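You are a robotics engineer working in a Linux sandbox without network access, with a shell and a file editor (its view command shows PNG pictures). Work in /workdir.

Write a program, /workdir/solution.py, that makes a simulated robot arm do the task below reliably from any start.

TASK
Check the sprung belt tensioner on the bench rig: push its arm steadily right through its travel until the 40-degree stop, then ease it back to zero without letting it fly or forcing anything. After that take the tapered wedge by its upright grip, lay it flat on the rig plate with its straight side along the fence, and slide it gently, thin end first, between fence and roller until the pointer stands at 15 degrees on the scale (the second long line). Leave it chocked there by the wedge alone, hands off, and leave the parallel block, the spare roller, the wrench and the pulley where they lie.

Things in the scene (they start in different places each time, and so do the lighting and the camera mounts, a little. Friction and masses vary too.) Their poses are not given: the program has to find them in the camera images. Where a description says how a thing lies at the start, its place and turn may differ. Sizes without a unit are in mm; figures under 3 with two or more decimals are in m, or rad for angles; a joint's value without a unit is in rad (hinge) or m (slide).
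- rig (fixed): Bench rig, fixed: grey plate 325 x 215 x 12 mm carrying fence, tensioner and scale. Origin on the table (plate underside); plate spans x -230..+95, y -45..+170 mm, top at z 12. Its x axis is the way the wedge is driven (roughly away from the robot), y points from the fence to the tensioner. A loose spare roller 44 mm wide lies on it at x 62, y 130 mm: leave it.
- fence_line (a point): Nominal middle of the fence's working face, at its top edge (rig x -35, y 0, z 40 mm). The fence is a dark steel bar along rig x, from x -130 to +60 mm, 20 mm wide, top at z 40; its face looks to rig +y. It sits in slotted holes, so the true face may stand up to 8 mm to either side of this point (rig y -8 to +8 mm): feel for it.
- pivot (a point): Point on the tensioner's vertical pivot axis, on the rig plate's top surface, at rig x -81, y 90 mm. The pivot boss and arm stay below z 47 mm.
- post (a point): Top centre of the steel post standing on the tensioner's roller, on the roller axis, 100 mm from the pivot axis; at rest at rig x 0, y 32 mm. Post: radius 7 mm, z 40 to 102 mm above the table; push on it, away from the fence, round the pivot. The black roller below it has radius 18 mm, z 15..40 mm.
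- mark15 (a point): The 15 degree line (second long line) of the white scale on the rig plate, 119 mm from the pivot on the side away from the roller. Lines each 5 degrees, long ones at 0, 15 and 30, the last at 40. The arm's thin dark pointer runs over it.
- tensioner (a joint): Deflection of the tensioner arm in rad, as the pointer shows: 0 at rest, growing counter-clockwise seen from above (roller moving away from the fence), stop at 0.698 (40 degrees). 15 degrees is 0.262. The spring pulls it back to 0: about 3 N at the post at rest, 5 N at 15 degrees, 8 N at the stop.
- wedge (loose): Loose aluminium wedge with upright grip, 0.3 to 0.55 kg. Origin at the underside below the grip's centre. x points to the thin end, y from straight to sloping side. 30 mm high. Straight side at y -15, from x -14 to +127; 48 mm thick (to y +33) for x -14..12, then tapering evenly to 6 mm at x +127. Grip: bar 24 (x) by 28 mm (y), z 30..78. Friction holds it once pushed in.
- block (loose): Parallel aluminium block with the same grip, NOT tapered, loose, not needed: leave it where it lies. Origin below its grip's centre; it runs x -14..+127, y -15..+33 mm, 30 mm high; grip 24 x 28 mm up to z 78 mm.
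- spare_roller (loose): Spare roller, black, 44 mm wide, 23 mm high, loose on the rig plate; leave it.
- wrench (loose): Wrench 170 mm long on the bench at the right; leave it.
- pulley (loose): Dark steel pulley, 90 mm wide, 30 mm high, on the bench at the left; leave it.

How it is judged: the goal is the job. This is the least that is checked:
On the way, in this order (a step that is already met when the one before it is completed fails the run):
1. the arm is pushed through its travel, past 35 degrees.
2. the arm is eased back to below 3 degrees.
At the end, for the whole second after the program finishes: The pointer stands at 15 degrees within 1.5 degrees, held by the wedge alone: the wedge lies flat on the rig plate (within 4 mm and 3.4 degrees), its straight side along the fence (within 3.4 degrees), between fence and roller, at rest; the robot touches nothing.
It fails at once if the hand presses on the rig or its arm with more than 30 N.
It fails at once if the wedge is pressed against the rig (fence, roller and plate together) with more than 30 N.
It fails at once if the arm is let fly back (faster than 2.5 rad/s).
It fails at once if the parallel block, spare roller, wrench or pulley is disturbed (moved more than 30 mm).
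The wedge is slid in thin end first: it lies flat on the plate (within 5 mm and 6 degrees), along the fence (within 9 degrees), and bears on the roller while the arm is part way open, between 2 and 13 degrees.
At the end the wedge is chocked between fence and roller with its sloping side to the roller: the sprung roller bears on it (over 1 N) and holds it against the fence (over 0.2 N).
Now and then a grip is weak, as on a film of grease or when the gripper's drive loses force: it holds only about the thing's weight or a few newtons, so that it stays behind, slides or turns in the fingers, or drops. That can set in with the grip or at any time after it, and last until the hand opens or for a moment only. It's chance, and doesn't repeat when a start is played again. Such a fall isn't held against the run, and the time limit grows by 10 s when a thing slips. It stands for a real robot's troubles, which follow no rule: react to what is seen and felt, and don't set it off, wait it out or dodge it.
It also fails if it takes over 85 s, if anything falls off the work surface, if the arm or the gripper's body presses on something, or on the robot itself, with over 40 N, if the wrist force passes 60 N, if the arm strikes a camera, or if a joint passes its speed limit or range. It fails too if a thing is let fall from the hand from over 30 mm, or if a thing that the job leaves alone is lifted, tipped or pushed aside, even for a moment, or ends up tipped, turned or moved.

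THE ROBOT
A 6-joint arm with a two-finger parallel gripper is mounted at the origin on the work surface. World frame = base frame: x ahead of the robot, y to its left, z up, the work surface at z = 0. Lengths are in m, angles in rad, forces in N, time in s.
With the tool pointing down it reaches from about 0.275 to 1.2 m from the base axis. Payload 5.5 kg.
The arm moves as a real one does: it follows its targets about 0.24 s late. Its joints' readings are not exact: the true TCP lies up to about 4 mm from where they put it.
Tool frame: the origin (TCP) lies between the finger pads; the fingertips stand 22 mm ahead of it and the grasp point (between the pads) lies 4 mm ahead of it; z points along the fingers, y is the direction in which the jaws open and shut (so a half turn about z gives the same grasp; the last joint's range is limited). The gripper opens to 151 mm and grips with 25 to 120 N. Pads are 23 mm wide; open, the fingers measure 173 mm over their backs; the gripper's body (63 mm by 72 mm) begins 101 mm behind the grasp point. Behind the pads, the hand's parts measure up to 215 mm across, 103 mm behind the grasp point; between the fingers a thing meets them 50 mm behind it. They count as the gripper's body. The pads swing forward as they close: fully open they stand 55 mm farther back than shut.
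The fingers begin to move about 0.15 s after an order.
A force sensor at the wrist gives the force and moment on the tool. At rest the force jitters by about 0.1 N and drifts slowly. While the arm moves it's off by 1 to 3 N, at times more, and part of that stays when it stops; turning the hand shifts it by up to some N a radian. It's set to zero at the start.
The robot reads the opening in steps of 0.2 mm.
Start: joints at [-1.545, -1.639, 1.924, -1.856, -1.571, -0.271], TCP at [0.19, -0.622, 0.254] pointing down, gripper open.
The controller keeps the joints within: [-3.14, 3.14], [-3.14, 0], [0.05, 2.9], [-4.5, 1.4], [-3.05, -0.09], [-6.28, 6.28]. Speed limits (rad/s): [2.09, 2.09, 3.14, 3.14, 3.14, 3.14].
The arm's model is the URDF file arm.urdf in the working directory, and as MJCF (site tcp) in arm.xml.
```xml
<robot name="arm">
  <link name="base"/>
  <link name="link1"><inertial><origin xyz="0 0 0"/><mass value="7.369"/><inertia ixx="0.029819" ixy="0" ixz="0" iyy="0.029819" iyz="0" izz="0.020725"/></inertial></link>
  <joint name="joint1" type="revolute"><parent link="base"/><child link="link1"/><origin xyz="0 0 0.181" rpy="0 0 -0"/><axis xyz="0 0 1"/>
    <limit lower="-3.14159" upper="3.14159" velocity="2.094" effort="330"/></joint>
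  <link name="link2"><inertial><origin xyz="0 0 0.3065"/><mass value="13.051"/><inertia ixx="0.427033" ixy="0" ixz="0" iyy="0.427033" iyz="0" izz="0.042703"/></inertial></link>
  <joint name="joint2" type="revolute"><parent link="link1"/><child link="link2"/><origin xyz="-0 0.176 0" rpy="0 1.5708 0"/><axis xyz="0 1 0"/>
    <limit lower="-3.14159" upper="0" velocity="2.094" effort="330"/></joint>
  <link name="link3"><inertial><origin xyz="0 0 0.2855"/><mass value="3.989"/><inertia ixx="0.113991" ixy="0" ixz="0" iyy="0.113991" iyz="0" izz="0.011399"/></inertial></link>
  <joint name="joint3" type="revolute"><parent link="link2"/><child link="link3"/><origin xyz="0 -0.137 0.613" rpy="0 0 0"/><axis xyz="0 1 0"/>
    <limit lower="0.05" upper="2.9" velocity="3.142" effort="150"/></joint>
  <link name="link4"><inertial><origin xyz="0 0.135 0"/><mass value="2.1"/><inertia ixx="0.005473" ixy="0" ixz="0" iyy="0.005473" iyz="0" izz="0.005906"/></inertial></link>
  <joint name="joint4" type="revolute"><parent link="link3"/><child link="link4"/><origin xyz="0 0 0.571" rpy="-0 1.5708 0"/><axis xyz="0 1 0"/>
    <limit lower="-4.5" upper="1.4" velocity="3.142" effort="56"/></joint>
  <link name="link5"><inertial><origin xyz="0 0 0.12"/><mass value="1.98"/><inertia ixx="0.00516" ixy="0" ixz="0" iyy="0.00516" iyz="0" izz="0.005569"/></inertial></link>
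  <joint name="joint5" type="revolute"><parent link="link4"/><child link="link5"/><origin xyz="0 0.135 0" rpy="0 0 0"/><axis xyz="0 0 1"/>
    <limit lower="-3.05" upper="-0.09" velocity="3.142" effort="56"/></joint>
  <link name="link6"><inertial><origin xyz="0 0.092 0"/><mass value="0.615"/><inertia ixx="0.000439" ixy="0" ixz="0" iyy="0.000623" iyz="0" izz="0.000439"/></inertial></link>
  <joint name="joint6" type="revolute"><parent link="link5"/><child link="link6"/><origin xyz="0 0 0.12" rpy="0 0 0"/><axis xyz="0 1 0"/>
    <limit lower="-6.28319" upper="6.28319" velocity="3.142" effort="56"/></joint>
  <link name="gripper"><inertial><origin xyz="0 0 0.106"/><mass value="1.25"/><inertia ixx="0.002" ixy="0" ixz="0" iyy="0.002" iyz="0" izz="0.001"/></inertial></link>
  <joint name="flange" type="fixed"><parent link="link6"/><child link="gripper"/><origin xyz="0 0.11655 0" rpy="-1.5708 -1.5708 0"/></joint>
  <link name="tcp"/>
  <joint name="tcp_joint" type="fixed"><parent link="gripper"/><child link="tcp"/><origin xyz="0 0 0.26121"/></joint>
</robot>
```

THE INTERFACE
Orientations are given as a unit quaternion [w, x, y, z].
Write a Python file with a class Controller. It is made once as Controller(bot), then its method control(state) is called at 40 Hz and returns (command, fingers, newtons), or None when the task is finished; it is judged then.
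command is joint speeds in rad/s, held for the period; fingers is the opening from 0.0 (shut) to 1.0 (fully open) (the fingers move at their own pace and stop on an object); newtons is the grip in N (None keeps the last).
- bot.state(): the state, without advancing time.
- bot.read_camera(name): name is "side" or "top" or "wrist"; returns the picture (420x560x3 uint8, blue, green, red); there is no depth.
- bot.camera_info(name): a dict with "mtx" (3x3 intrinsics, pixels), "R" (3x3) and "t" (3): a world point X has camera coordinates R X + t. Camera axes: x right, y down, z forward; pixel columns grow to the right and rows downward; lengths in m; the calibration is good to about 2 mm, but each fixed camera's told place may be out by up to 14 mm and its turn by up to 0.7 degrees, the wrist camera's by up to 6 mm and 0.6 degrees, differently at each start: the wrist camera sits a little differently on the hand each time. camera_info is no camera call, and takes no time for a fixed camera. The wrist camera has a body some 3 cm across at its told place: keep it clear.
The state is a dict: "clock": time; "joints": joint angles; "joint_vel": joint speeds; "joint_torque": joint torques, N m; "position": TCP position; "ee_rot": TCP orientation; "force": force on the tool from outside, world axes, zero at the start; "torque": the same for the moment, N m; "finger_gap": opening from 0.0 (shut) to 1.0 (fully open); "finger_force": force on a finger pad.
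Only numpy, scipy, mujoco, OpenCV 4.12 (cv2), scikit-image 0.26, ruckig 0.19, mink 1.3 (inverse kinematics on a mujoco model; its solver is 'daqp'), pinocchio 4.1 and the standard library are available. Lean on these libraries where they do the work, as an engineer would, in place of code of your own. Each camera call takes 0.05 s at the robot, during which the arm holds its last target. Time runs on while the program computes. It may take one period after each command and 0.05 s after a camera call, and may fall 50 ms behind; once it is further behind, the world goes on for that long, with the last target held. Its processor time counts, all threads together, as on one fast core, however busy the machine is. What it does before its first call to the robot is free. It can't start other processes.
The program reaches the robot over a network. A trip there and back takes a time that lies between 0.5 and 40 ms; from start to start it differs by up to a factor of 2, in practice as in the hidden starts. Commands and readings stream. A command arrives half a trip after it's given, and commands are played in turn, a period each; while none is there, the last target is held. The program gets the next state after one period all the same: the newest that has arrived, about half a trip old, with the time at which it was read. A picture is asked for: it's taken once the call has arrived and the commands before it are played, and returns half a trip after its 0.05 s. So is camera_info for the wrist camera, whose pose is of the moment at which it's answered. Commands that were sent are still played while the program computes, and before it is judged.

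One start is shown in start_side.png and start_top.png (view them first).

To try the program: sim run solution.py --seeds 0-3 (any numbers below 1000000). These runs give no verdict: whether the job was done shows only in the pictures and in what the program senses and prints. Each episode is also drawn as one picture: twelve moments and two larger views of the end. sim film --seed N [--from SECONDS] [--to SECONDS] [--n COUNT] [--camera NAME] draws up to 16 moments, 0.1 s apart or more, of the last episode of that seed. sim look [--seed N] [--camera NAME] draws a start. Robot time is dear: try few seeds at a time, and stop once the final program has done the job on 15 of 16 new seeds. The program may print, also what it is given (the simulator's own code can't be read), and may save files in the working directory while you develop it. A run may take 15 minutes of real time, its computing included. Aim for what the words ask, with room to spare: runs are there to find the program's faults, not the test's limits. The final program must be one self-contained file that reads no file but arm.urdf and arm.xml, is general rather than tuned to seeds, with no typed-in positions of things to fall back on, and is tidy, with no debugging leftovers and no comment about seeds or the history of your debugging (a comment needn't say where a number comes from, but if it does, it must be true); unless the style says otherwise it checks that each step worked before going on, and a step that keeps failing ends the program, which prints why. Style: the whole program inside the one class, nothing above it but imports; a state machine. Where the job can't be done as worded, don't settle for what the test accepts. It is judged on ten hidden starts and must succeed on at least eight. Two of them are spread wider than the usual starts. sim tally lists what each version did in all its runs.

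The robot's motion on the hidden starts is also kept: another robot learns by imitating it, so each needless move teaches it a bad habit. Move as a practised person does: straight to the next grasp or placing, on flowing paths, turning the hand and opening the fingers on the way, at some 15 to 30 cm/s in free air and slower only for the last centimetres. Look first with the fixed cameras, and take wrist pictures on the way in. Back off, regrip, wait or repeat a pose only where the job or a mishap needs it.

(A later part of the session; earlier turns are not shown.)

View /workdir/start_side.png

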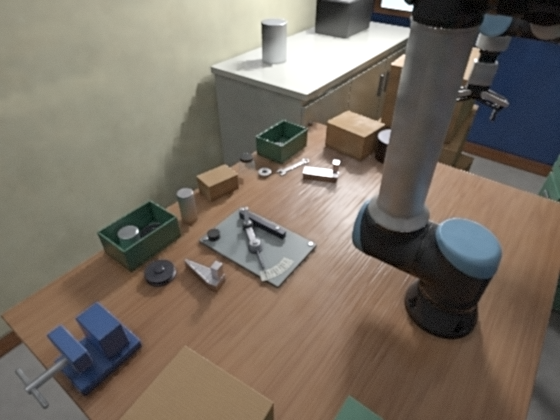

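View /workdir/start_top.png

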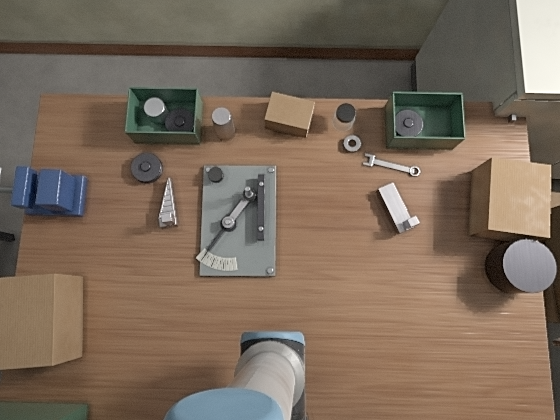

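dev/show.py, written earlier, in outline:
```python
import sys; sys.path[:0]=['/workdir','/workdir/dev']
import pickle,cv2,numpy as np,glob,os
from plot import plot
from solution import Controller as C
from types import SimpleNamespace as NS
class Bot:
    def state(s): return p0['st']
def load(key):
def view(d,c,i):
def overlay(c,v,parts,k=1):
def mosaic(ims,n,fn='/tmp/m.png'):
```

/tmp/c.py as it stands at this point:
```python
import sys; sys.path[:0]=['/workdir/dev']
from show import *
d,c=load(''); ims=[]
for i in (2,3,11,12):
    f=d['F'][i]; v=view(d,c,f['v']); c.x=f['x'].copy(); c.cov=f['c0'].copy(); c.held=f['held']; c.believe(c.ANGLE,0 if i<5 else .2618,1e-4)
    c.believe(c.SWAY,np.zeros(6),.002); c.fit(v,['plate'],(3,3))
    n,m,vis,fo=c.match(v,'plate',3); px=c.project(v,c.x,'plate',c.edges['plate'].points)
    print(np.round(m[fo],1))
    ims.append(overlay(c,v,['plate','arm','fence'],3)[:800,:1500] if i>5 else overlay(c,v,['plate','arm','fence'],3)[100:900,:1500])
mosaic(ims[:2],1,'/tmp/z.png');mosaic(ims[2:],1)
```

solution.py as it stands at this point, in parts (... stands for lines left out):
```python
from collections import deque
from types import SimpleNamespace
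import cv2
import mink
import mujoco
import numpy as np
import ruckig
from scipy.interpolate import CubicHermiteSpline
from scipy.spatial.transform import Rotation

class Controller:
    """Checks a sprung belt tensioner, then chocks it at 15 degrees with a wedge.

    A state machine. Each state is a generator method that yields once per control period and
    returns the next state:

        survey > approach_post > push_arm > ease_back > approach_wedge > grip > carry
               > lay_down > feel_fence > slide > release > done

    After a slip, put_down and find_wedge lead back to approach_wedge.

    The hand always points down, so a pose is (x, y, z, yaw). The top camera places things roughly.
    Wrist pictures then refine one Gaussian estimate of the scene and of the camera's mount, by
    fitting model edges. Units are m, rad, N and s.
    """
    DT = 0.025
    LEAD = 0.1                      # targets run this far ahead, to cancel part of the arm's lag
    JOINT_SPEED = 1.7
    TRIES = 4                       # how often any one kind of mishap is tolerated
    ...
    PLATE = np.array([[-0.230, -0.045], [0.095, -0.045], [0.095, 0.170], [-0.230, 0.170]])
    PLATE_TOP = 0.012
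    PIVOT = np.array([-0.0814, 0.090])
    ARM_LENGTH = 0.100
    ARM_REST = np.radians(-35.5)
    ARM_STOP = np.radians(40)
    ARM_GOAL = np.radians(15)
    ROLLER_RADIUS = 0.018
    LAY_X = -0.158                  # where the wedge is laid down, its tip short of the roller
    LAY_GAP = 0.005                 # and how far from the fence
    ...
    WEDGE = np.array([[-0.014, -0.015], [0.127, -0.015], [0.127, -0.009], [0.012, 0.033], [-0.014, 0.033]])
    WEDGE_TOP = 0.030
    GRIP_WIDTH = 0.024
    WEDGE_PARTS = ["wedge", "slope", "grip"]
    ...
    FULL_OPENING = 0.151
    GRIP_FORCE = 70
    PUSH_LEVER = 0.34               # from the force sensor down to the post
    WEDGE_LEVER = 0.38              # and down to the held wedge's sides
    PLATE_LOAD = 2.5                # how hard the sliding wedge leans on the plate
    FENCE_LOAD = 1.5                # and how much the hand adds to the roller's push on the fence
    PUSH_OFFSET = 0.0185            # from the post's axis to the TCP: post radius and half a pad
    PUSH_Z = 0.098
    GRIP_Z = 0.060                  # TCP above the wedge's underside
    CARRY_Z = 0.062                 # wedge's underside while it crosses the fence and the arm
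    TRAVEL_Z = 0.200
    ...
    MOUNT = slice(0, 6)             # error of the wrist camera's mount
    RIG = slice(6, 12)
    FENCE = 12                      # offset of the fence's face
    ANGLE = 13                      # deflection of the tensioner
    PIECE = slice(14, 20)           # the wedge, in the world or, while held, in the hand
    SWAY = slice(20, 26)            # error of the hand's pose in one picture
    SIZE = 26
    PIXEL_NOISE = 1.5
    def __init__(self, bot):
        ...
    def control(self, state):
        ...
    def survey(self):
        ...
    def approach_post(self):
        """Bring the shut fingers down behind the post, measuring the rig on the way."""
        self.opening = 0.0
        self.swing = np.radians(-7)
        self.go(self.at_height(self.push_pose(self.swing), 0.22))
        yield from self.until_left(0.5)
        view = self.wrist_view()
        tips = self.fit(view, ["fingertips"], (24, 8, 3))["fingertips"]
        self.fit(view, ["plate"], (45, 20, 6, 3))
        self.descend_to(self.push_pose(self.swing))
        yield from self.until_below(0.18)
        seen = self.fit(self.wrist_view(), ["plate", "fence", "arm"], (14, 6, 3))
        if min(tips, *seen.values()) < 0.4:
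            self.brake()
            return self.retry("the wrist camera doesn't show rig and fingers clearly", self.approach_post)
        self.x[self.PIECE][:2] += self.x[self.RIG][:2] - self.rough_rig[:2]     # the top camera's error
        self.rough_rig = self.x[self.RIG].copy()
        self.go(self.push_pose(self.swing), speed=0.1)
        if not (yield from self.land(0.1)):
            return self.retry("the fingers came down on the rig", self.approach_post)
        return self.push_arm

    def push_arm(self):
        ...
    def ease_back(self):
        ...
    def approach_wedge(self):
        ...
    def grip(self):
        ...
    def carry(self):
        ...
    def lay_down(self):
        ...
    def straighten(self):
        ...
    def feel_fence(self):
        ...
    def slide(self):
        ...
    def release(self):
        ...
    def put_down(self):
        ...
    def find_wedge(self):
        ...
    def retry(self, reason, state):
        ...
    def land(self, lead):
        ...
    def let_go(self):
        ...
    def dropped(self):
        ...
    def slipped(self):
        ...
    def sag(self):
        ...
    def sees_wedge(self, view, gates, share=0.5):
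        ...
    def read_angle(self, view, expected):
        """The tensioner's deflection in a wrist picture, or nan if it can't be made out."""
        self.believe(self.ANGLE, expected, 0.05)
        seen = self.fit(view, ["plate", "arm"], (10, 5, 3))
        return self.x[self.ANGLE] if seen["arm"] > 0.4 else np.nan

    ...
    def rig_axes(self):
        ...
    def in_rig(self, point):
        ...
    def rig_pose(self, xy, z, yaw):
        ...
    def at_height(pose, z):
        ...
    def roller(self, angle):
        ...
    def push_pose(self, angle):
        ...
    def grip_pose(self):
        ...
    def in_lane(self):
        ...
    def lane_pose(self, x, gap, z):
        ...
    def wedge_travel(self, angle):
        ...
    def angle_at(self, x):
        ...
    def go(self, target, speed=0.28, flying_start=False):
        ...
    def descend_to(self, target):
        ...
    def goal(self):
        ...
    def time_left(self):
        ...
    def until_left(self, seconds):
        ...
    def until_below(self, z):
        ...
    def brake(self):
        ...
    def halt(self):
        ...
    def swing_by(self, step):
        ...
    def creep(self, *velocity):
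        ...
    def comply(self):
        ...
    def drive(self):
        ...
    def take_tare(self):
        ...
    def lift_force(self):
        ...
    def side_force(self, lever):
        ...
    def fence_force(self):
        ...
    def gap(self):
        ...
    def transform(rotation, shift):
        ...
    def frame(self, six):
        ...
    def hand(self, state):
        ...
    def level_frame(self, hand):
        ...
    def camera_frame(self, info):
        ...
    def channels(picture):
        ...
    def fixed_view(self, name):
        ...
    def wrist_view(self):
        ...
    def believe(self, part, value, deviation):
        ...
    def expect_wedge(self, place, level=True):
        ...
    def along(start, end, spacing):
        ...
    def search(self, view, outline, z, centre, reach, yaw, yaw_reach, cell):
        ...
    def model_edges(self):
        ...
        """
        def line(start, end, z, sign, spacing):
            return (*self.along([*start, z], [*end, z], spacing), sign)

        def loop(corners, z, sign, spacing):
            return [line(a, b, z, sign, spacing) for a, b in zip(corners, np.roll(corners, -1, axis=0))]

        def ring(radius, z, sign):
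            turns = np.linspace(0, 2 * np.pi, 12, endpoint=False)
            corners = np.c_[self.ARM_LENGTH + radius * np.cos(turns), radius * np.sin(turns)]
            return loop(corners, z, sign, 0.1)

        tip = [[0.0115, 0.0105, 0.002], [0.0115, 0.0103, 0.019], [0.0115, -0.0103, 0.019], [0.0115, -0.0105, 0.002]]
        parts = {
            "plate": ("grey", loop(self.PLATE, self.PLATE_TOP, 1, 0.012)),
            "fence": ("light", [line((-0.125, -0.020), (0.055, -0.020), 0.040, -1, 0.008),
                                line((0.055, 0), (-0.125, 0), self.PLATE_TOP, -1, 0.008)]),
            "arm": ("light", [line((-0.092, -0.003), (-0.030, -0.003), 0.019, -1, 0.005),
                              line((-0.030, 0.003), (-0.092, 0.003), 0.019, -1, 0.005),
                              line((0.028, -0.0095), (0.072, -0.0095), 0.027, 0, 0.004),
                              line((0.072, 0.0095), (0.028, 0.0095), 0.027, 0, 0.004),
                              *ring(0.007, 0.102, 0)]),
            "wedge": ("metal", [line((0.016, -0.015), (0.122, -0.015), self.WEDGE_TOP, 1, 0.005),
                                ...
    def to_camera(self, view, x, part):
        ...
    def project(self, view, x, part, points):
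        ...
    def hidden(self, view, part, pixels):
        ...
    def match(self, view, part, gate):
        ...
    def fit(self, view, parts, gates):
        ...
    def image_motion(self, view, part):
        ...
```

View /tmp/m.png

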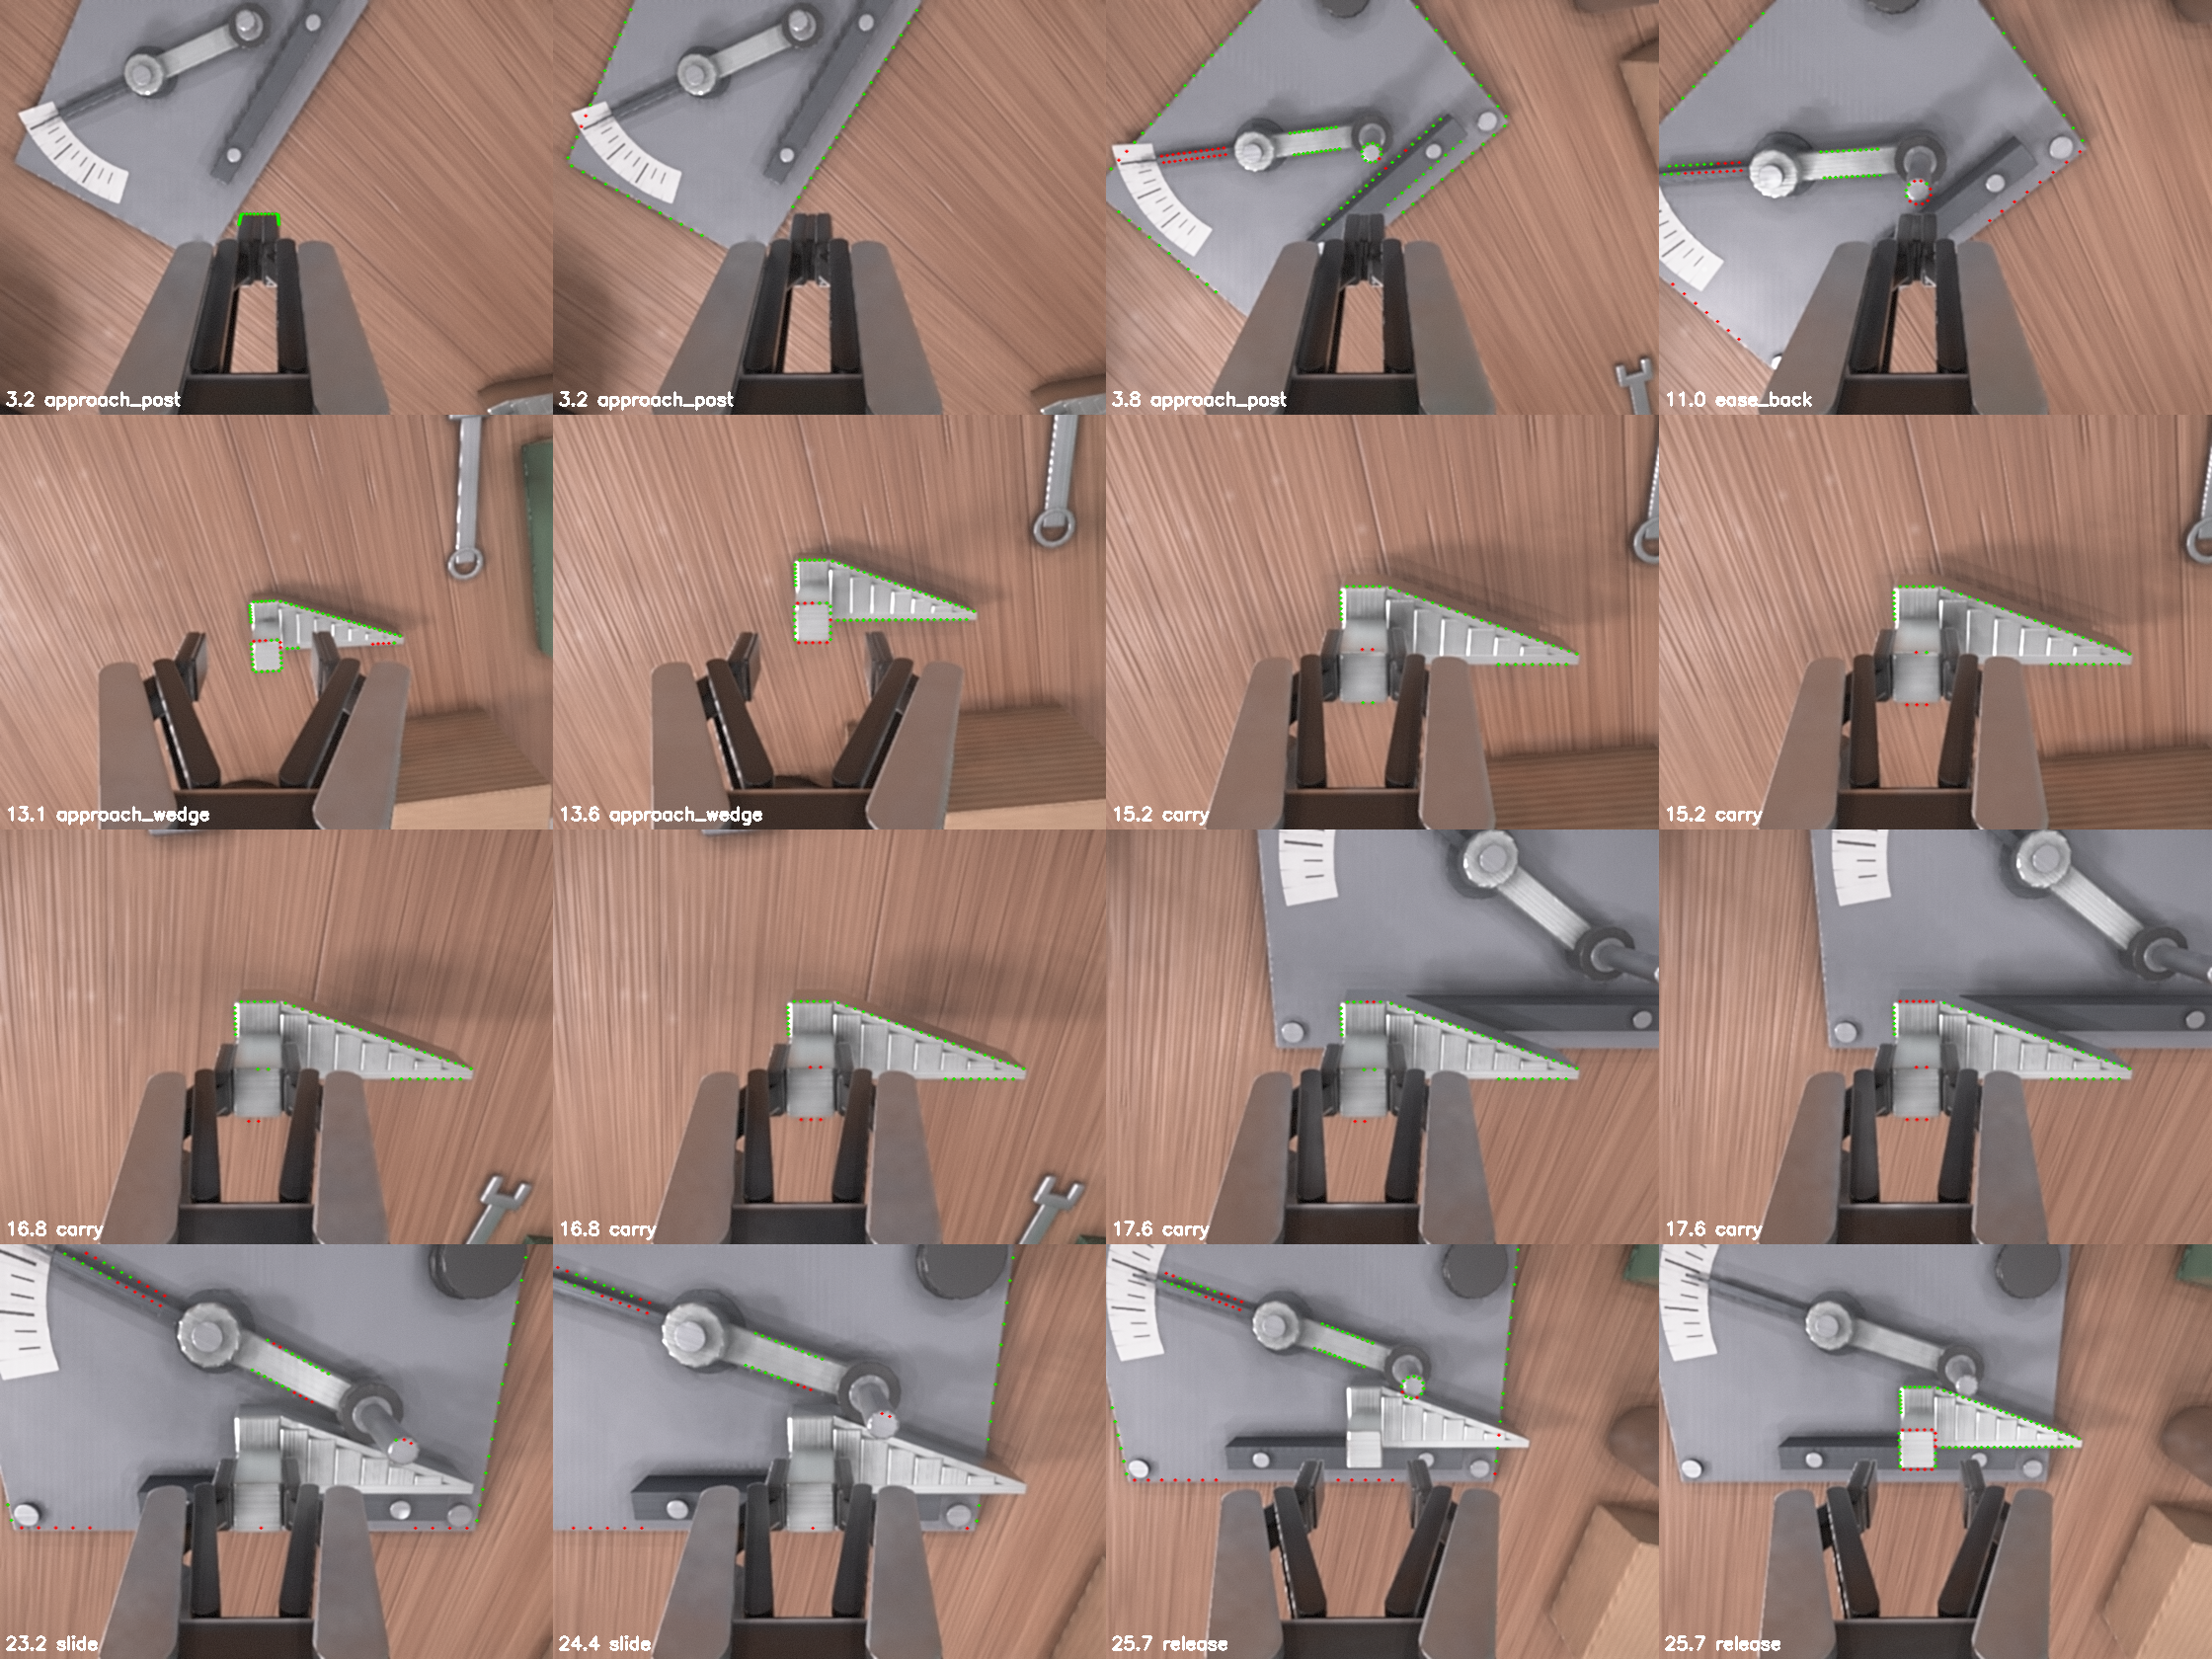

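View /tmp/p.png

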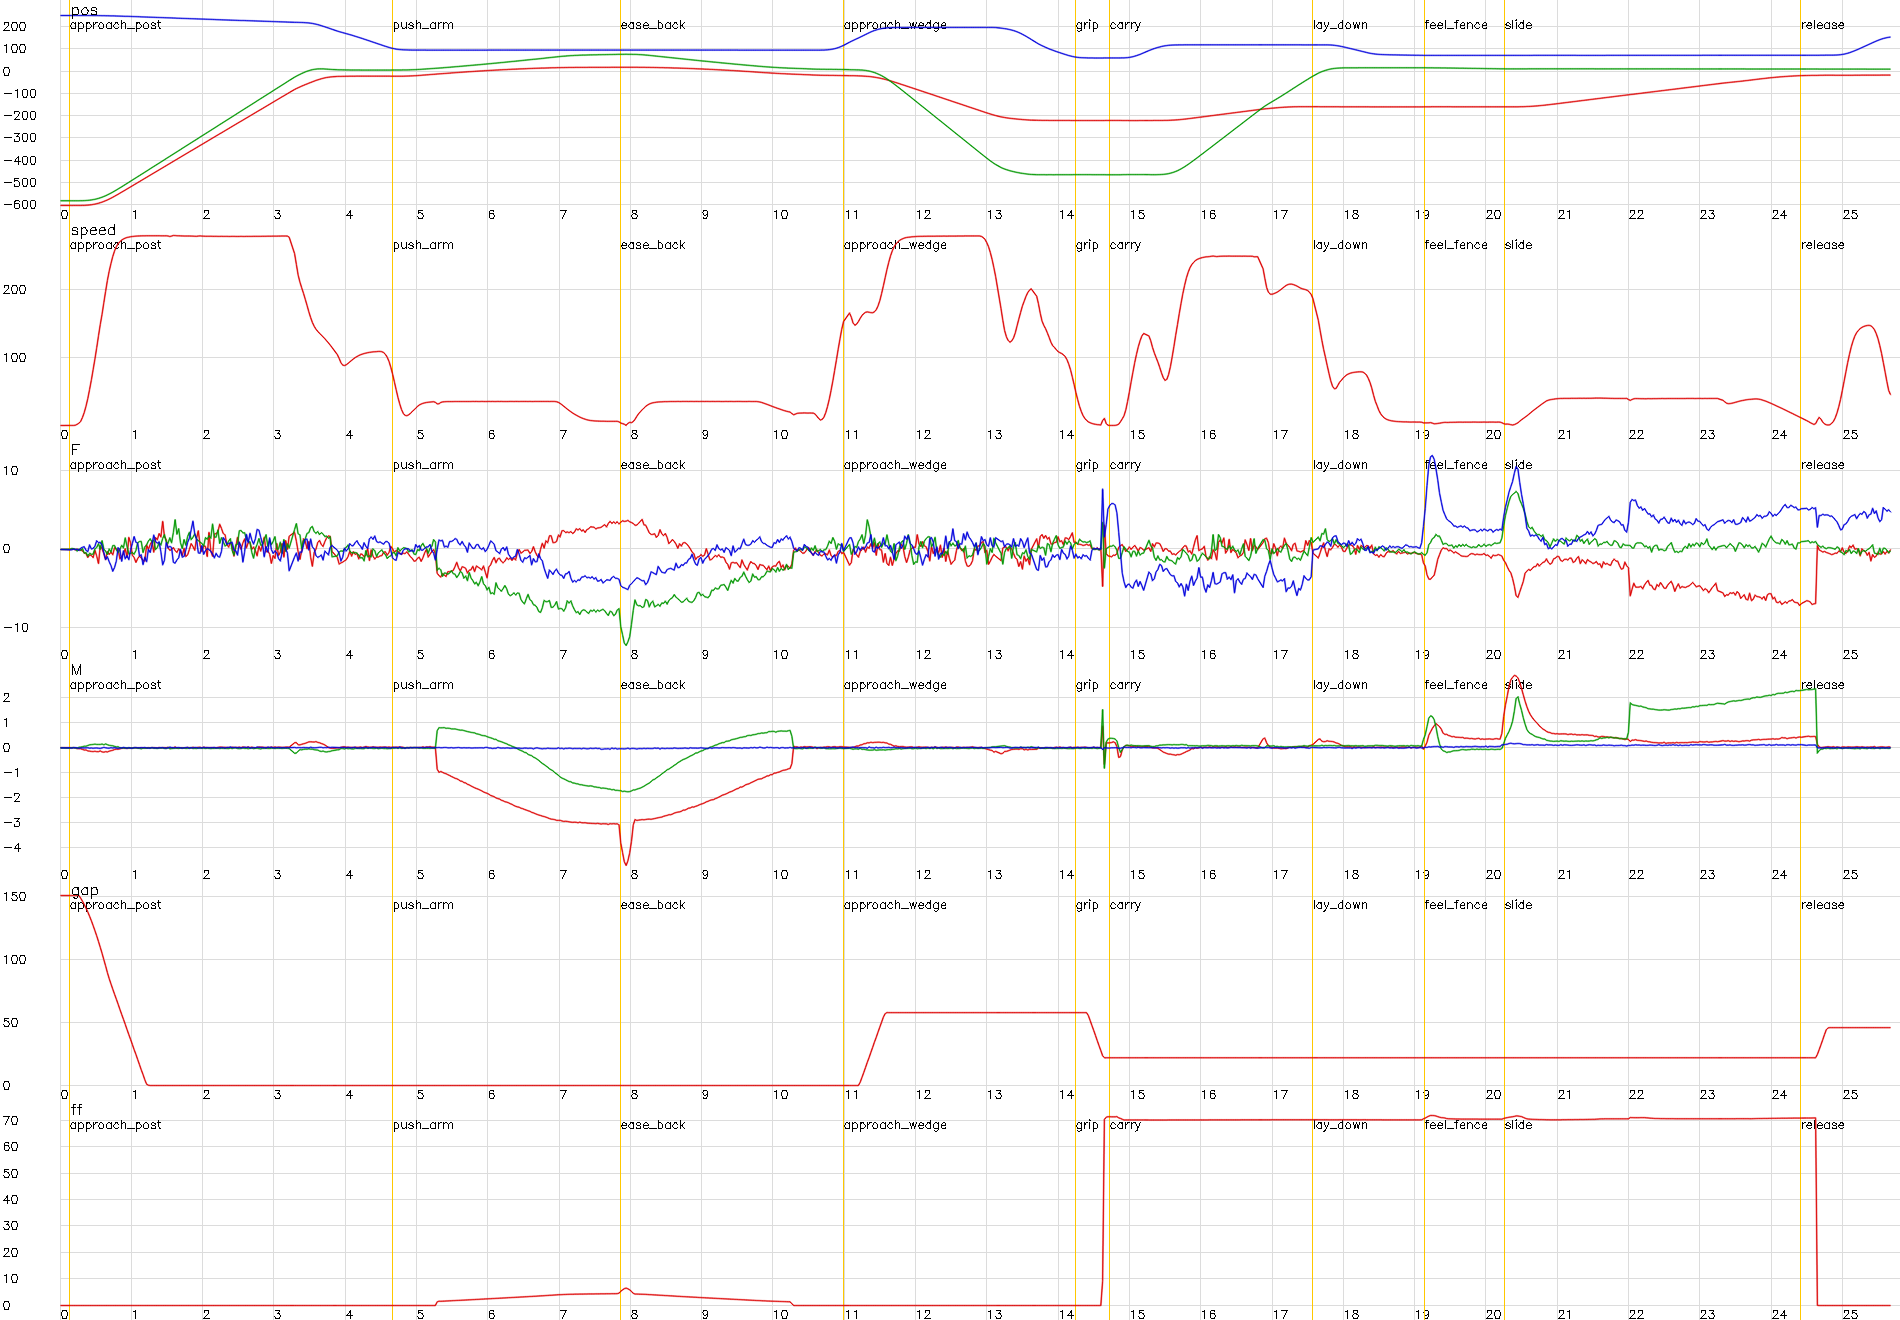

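```bash
cd /workdir; cat > /tmp/c.py <<'E'
import sys; sys.path[:0]=['/workdir/dev']
from show import *
from scipy.optimize import least_squares
np.set_printoptions(precision=3)
rows=[]
for key in ('0.578','0.602_','0.638_','0.632_','0.626_'):
    d,c=load(key); done=set()
    for f in d['F']:
        if 'plate' not in f['parts'] or f['v'] in done: continue
        done.add(f['v']); v=view(d,c,f['v'])
        if v.state not in('approach_post','ease_back','release'): continue
        c.x=f['x'].copy(); c.held=False; c.cov=f['c0'].copy(); c.believe(c.RIG,c.x[c.RIG],[.01]*3+[.003,.003,.03]); c.fit(v,['plate'],(8,4,3))
        n,m,vis,fo=c.match(v,'plate',3); P=c.edges['plate'].points; px=c.project(v,c.x,'plate',P); z=(px+m[:,None]*n)[fo]; T=c.to_camera(v,c.x,'plate'); K=v.lens
        def res(p):
            X=(c.frame(p[:6])@T@np.c_[P[fo],np.ones(fo.sum())].T)[:3].T; u=X[:,:2]/X[:,2:]; u=u*(1+p[6]*(u**2).sum(1))[:,None]
            return np.r_[((u*K[0,0]+K[:2,2]-z)*n[fo]).sum(1),p[3:5]/.01]
        r=least_squares(res,np.zeros(7),loss='cauchy',f_scale=.3,x_scale=.01)
        print(key,v.state,fo.sum(),r.x,np.median(abs(r.fun)).round(2),np.median(abs(m[fo])).round(2),v.velocity)
E
python3 /tmp/c.py
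```

```text
0.578 approach_post 49 [ 0.    -0.     0.003 -0.     0.    -0.002  0.026] 0.05 0.21 [ 0.122  0.19  -0.01 ]
0.578 approach_post 48 [-0.001  0.001  0.001  0.002  0.003 -0.     0.017] 0.06 0.1 [-0.006 -0.001 -0.144]
0.578 ease_back 43 [-0.001  0.001  0.     0.001  0.002 -0.     0.002] 0.04 0.09 [ 0.002 -0.001  0.148]
0.578 release 41 [-0.002  0.    -0.001  0.     0.004  0.    -0.007] 0.07 0.1 [-0.001  0.     0.001]
0.602_ approach_post 42 [-0.001  0.001  0.002  0.001  0.001  0.001  0.008] 0.06 0.07 [ 0.149  0.234 -0.012]
0.602_ approach_post 49 [-0.003  0.002 -0.001  0.003  0.007 -0.     0.001] 0.05 0.16 [ 0.004  0.009 -0.108]
0.602_ ease_back 38 [-0.001  0.001 -0.     0.003  0.002 -0.001 -0.001] 0.05 0.14 [-0.006 -0.006  0.165]
0.602_ release 34 [-0.     0.    -0.002  0.001  0.    -0.    -0.016] 0.12 0.09 [-0.002  0.001  0.022]
0.638_ approach_post 42 [ 0.001 -0.    -0.002 -0.    -0.    -0.001 -0.009] 0.04 0.06 [ 0.175  0.213 -0.014]
0.638_ approach_post 47 [-0.     0.     0.     0.     0.001 -0.     0.004] 0.05 0.06 [ 0.006  0.012 -0.109]
0.638_ ease_back 35 [ 0.     0.    -0.     0.001 -0.001 -0.    -0.003] 0.05 0.07 [-0.005 -0.009  0.167]
0.638_ release 33 [ 0.     0.    -0.002  0.    -0.001  0.    -0.015] 0.06 0.09 [-0.002  0.001  0.025]
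0.632_ approach_post 40 [-0.     0.     0.002  0.    -0.     0.     0.005] 0.04 0.04 [ 0.155  0.23  -0.012]
0.632_ approach_post 47 [-0.     0.     0.     0.001  0.001 -0.     0.005] 0.08 0.09 [ 0.012  0.012 -0.109]
0.632_ ease_back 36 [ 0.    -0.     0.    -0.001  0.     0.     0.002] 0.07 0.07 [-0.006 -0.006  0.167]
0.632_ release 33 [ 0.    -0.    -0.002 -0.    -0.001  0.    -0.015] 0.06 0.1 [-0.002  0.001  0.025]
0.626_ approach_post 44 [ 0.     0.002 -0.001  0.004  0.    -0.    -0.006] 0.09 0.11 [ 0.137  0.24  -0.011]
0.626_ approach_post 48 [-0.     0.    -0.     0.001  0.001 -0.    -0.001] 0.08 0.09 [ 0.027 -0.011 -0.11 ]
0.626_ ease_back 35 [-0.     0.001  0.     0.002  0.001 -0.001  0.003] 0.08 0.11 [-0.003 -0.009  0.166]
0.626_ release 31 [-0.     0.    -0.001  0.001  0.    -0.    -0.006] 0.07 0.1 [-0.002  0.     0.022]
```

```bash
cd /workdir; cat > /tmp/c.py <<'E'
import sys; sys.path[:0]=['/workdir/dev']
from show import *
from scipy.optimize import least_squares
np.set_printoptions(precision=2)
V=[]; ims=[]
for key in ('0.578','0.602_','0.638_','0.632_','0.626_'):
    d,c=load(key); done=set()
    for f in d['F'][2:]:
        if 'plate' not in f['parts'] or f['v'] in done: continue
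        done.add(f['v']); v=view(d,c,f['v'])
        if v.state not in('approach_post','ease_back','release'): continue
        c.x=f['x'].copy(); c.held=False; c.cov=f['c0'].copy(); c.believe(c.RIG,c.x[c.RIG],[.01]*3+[.002,.002,.03]); c.fit(v,['plate'],(8,4,3))
        if v.state!='release': c.x[13]=0
        V.append((c,v,c.x.copy(),key))
        if v.state=='release':
            T=c.to_camera(v,c.x,'plate')@c.frame([*c.PIVOT,0,0,0,c.ARM_REST+c.ARM_GOAL]); r=.0002
            H=v.lens@np.c_[T[:3,0]*r,-T[:3,1]*r,T[:3]@[-.145,.025,.014,1]]
            im=cv2.warpPerspective(v.im,H,(1400,250),flags=cv2.INTER_CUBIC|cv2.WARP_INVERSE_MAP)
            for x in range(25,1400,50): cv2.circle(im,(x,125),1,(0,0,255),-1)
            ims.append(im)
mosaic(ims,1)
def line(x0,x1,sg):
    def f(p): 
        xs=np.linspace(x0,x1,10); return np.c_[xs,np.full(10,p[0]),np.full(10,p[1])]*1e-3,np.tile([np.sign(x1-x0),0,0],(10,1))
    return f
def ring(cx,a0=0,a1=360):
    def f(p):
        a=np.radians(np.linspace(a0,a1,24,endpoint=False)); return np.c_[cx+p[0]*np.cos(a),p[0]*np.sin(a),np.full(24,p[1])]*1e-3,np.c_[-np.sin(a),np.cos(a),0*a]
    return f
def test(name,f,p,sign,rest_only=True,zero=False):
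    p=np.array(p,float); U=[u for u in V if zero or u[1].state!='release']
    for g in (4,3,2):
        M=[]
        for c,v,x,k in U:
            c.x=x.copy(); c.x[13]=0; P,D=f(p); c.edges['arm']=NS(channel='light',points=P,directions=D,signs=np.full(len(P),sign))
            n,m,vis,fo=c.match(v,'arm',g); M.append((c.project(v,c.x,'arm',P)+m[:,None]*n,n,fo,c.x.copy(),vis))
        res=lambda p:[((c.project(v,x,'arm',f(p)[0])-z)*n).sum(1)[fo] for (c,v,_,k),(z,n,fo,x,_) in zip(U,M)]
        p=least_squares(lambda p:np.concatenate(res(p)),p,loss='cauchy',f_scale=.5).x
    print(name,p,'\n   med',np.array([np.median(r) if len(r) else 9 for r in res(p)]),'\n   inl',np.array([(abs(r)<1).sum()/max(m[4].sum(),1) for r,m in zip(res(p),M)]))
test('bar-',line(28,72,1),[-9.5,27],1); test('bar+',line(72,28,1),[9.5,27],1)
test('ptr-',line(-92,-30,1),[-3,19],-1); test('ptr+',line(-30,-92,1),[3,19],-1)
test('post',ring(100),[7,102],1); test('roller',ring(100,-140,140),[18,40],-1); test('washer',ring(100),[11,42],1)
test('hub',ring(0,40,320),[17,42],1); test('boss',ring(0,40,150),[22,16],-1)
test('scale_in',ring(0,176,222),[96,13],-1,zero=True); test('scale_out',ring(0,182,222),[132,13],1,zero=True)
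E
python3 /tmp/c.py
```

View /tmp/m.png

```text
bar- [-8.88 28.12] 
   med [ 0.1   0.36  0.03  0.01 -0.16 -0.24  0.31  0.75 -0.55 -0.68] 
   inl [1. 1. 1. 1. 1. 1. 1. 1. 1. 1.]
bar+ [ 9.75 29.36] 
   med [-0.05 -0.11 -0.24 -0.1   0.08  0.26  0.07 -0.01 -0.03  0.19] 
   inl [1. 1. 1. 1. 1. 1. 1. 1. 1. 1.]
ptr- [-3.25 23.67] 
   med [-0.24  0.03 -0.39 -0.68  0.    0.17  0.11  0.52 -1.29  9.  ] 
   inl [1.  1.  1.  0.8 1.  1.  1.  1.  0.  0. ]
ptr+ [10.28 47.55] 
   med [-0.23 -0.24 -0.36 -0.21  0.28  0.92  0.76  0.73 -1.44 -1.25] 
   inl [0.3  0.22 0.6  1.   0.4  0.71 0.6  0.88 0.2  0.  ]
post [  6.18 102.19] 
   med [ 0.02 -0.19 -0.27  0.26 -0.1   0.09 -0.04 -0.04  0.14  0.37] 
   inl [0.71 0.62 0.96 0.54 0.92 0.5  0.79 0.67 1.   0.71]
roller [17.53 39.64] 
   med [ 0.31 -0.09  0.4   0.82  0.04  0.06  1.07  0.27 -0.27 -0.13] 
   inl [0.42 0.46 0.38 0.33 0.21 0.29 0.25 0.25 0.54 0.54]
washer [11.07 42.24] 
   med [-0.11 -0.17 -0.01 -0.04 -0.02  0.01  0.01 -0.24  0.1   0.15] 
   inl [0.62 0.62 0.79 0.75 0.79 0.75 0.75 0.75 0.83 0.75]
hub [16.29 39.1 ] 
   med [ 0.12  0.14 -0.14  0.08  0.05  0.24  0.08  0.25 -0.2  -0.19] 
   inl [0.92 0.83 0.96 0.92 0.75 0.79 0.83 0.75 0.96 0.75]
boss [24.   13.36] 
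   med [ 0.23  0.05  0.28  0.2   0.19  0.08  0.07 -0.25 -0.6  -0.91] 
   inl [0.88 0.88 0.88 0.88 1.   1.   1.   0.79 0.92 0.58]
scale_in [98.39 13.57] 
   med [ 0.34  0.1  -0.04  0.22 -0.07 -0.27  0.16 -0.04  0.19  0.04 -0.19 -0.03 -0.05 -0.2  -0.83] 
   inl [1.   0.92 1.   1.   0.91 0.94 1.   1.   1.   1.   0.91 1.   1.   1.   0.7 ]
scale_out [133.98  14.68] 
   med [ 0.11  0.07 -0.06  0.06 -0.19 -0.46  0.11 -0.12 -0.14  0.24  0.07  0.23 -0.18 -0.13 -1.01] 
   inl [1.   1.   1.   1.   1.   0.82 1.   1.   1.   1.   1.   1.   1.   1.   0.25]
```

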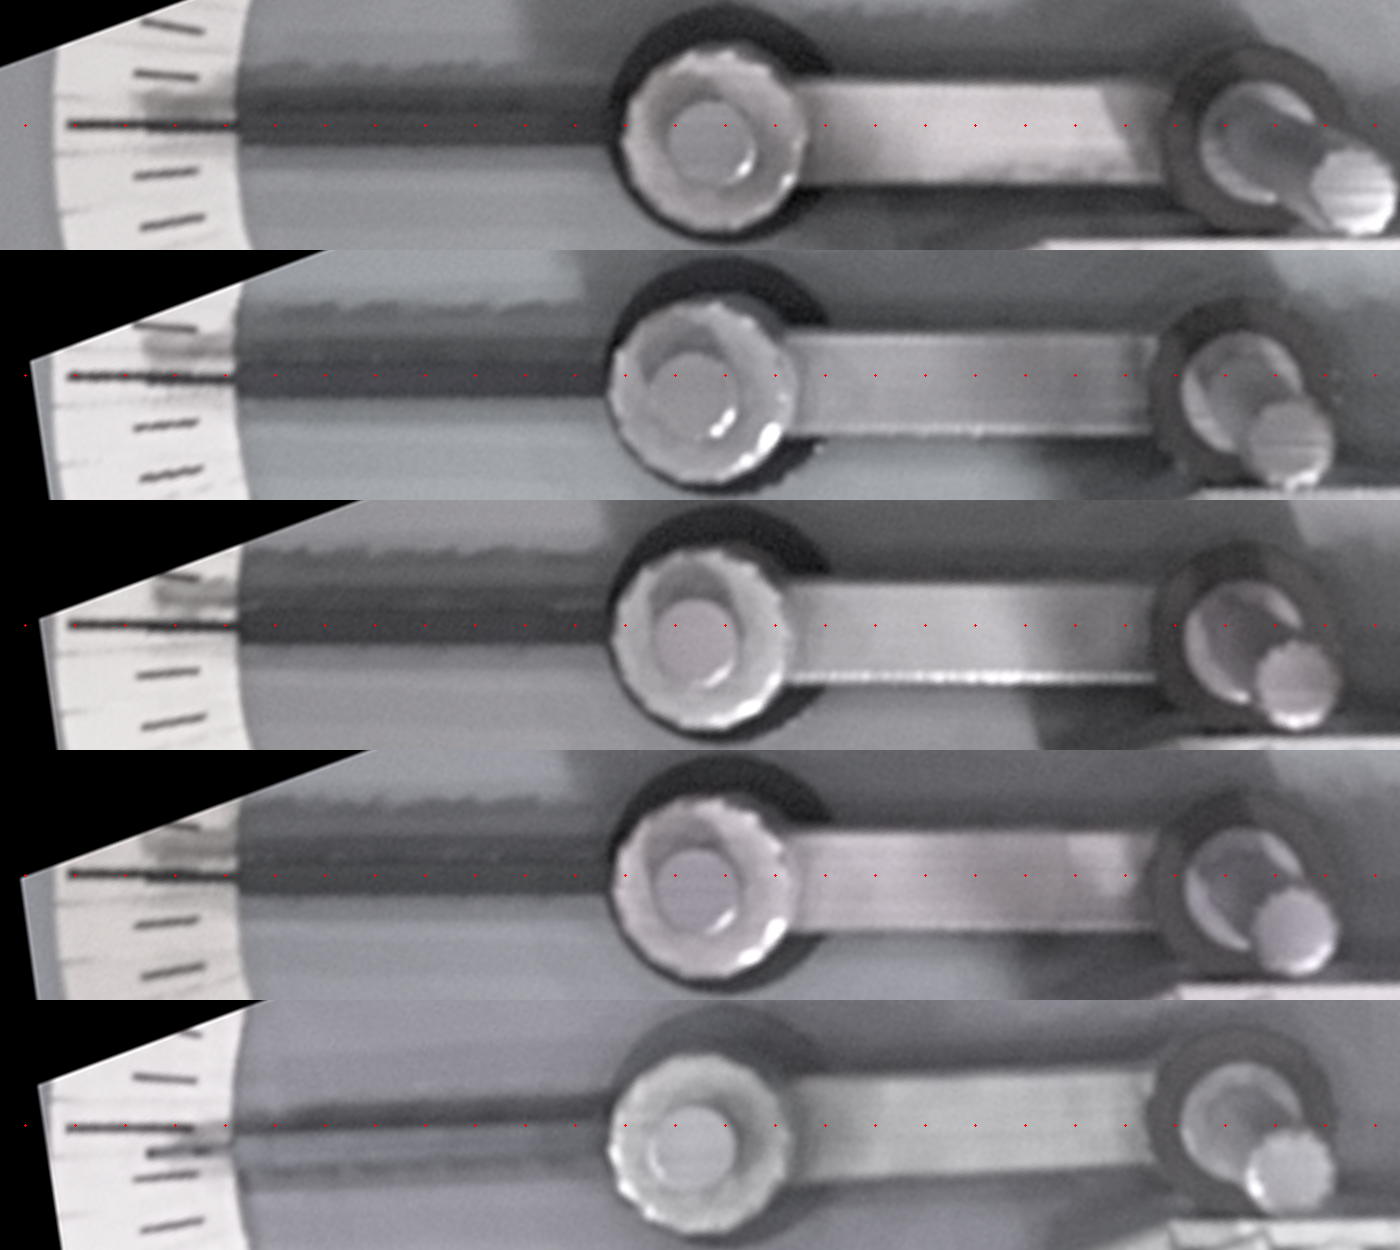

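```bash
cd /workdir; python3 - <<'E'
s=open('solution.py').read()
a=s.index('        def ring(radius'); b=s.index('        tip = [[')
s=s[:a]+'''        def arc(centre, radius, z, sign, degrees=(0, 360), count=20):
            turns = np.radians(np.linspace(*degrees, count, endpoint=False))
            cos, sin = np.cos(turns), np.sin(turns)
            return np.c_[centre[0] + radius * cos, centre[1] + radius * sin, 0 * cos + z], np.c_[-sin, cos, 0 * cos], sign

        roller = (self.ARM_LENGTH, 0)
'''+s[b:]
a=s.index('            "arm": ("light"'); b=s.index('            "wedge": ("metal"')
s=s[:a]+'''            "scale": ("light", [arc(self.PIVOT, 0.0984, 0.0135, -1, (168, 188), 8),
                                arc(self.PIVOT, 0.1338, 0.0135, 1, (148, 188), 12),
                                arc(self.PIVOT, 0.0163, 0.039, 1)]),
            "arm": ("light", [line((0.026, -0.009), (0.078, -0.009), 0.0285, 1, 0.004),
                              line((0.078, 0.0097), (0.026, 0.0097), 0.0285, 1, 0.004),
                              arc(roller, 0.011, 0.042, 1), arc(roller, 0.0062, 0.102, 1)]),
'''+s[b:]
s=s.replace('["plate", "fence", "arm"]','["plate", "scale", "fence", "arm"]').replace('''        self.believe(self.ANGLE, expected, 0.05)
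        seen = self.fit(view, ["plate", "arm"], (10, 5, 3))
        return self.x[self.ANGLE] if seen["arm"] > 0.4 else np.nan
''','''        self.fit(view, ["plate", "scale"], (6, 3))
        angles, votes = expected + np.radians(np.arange(-8, 8.1, 1.0)), []
        for self.x[self.ANGLE] in angles:
            _, _, _, found = self.match(view, "arm", 2)
            votes.append(found.sum())
        self.believe(self.ANGLE, angles[np.argmax(votes)], 0.03)
        seen = self.fit(view, ["plate", "scale", "arm"], (4, 3, 2))
        return self.x[self.ANGLE] if seen["arm"] > 0.5 else np.nan
''')
open('solution.py','w').write(s)
E
cat > /tmp/c.py <<'E'
import sys; sys.path[:0]=['/workdir/dev']
from show import *
from scipy.optimize import least_squares
np.set_printoptions(precision=2)
V=[]; ims=[]
for key in ('0.578','0.602_','0.638_','0.632_','0.626_'):
    d,c=load(key); done=set()
    for f in d['F'][::-1]:
        v=view(d,c,f['v'])
        if v.state not in('release','approach_wedge') or v.state in done: continue
        done.add(v.state); c.x=f['x'].copy(); c.held=False; c.cov=f['c0'].copy()
        if v.state=='release':
            c.believe(c.RIG,c.x[c.RIG],[.01]*3+[.002,.002,.03]); c.fit(v,['plate','scale'],(8,4,3)); c.x[16]=c.x[8]+.012; c.x[17:19]=c.x[9:11]
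        V.append((c,v,c.x.copy()))
def model(g):
    a,b,h,k,gx0,gx1,gy0,gy1=g*1e-3; L=[((.016,-.015+a,.03),(.122,-.015+a,.03)),((.124,-.0079-a/.94,.03),(.014,.03227-a/.94,.03)),((.01,.033-b,.03),(-.012,.033-b,.03)),((-.014+h,.031,.03),(-.014+h,.012,.03)),
      ((.127-k,-.0135,.03),(.127-k,-.0105,.03)),((-.009,-.014+gy0,.078),(.009,-.014+gy0,.078)),((.012-gx1,-.011,.078),(.012-gx1,-.003,.078)),((.009,.014-gy1,.078),(-.009,.014-gy1,.078)),((-.012+gx0,.011,.078),(-.012+gx0,-.011,.078))]
    n=[20,20,5,5,2,5,4,5,5]
    return np.vstack([np.linspace(p,q,m) for (p,q),m in zip(L,n)]),np.vstack([np.tile(np.subtract(q,p)/np.linalg.norm(np.subtract(q,p)),(m,1)) for (p,q),m in zip(L,n)]),np.repeat(range(9),n)
p=np.r_[np.full(8,.7),np.zeros(3*len(V))]
def X(i,p): x=V[i][2].copy(); x[[14,15,19]]+=p[8+3*i:11+3*i]*1e-3; return x
for g in (5,3,3):
    M=[]; P,D,ids=model(p[:8])
    for i,(c,v,x) in enumerate(V):
        c.x=X(i,p); c.edges['wedge']=NS(channel='metal',points=P,directions=D,signs=np.ones(len(P))); n,m,vis,fo=c.match(v,'wedge',g); M.append((c.project(v,c.x,'wedge',P)+m[:,None]*n,n,fo))
    res=lambda p:[((c.project(v,X(i,p),'wedge',model(p[:8])[0])-z)*n).sum(1)*fo for i,((c,v,_),(z,n,fo)) in enumerate(zip(V,M))]
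    p=least_squares(lambda p:np.r_[np.concatenate(res(p)),(p[4]-p[5])*30,(p[1]-p[0])*30],p,loss='cauchy',f_scale=.5).x
print('a,b,h,k,gx0,gx1,gy0,gy1',p[:8])
for r,m,v in zip(res(p),M,V): print(v[1].state[:8],np.array([np.median(r[(ids==k)&m[2]]) if ((ids==k)&m[2]).any() else 9 for k in range(9)]))
E
python3 /tmp/c.py 2>&1 | tail -12
```

```text
a,b,h,k,gx0,gx1,gy0,gy1 [-0.42  0.04  1.    0.19  0.99  0.99  1.08  1.03]
release [-0.08  0.01 -0.24  0.4  -0.08  0.   -0.01  0.03 -1.01]
approach [ 0.32  0.19  0.2  -1.58  2.34  0.61 -0.61 -0.    0.68]
release [-0.13 -0.1  -0.34  0.37 -0.36 -1.18  0.02 -0.12 -0.67]
approach [-0.1  -0.13 -0.16  0.19  0.72 -1.01  0.18 -0.15  0.14]
release [-0.05  0.01 -0.37  0.15 -0.32 -0.63 -0.04 -0.21 -0.26]
approach [-0.02 -0.05 -0.5  -0.82  1.02 -0.34  0.11  0.14  0.46]
release [-0.09 -0.12  0.22  0.64 -0.01  0.01  0.14 -0.4  -0.22]
approach [ 0.04  0.05  0.18  0.64  0.49 -0.1   0.16 -0.34 -0.03]
release [ 0.04 -0.03  0.7  -0.47 -1.91  0.31 -1.97  0.49  0.05]
approach [ 0.04 -0.03  0.3  -0.79 -1.89  0.02 -2.15  0.23  0.16]
```

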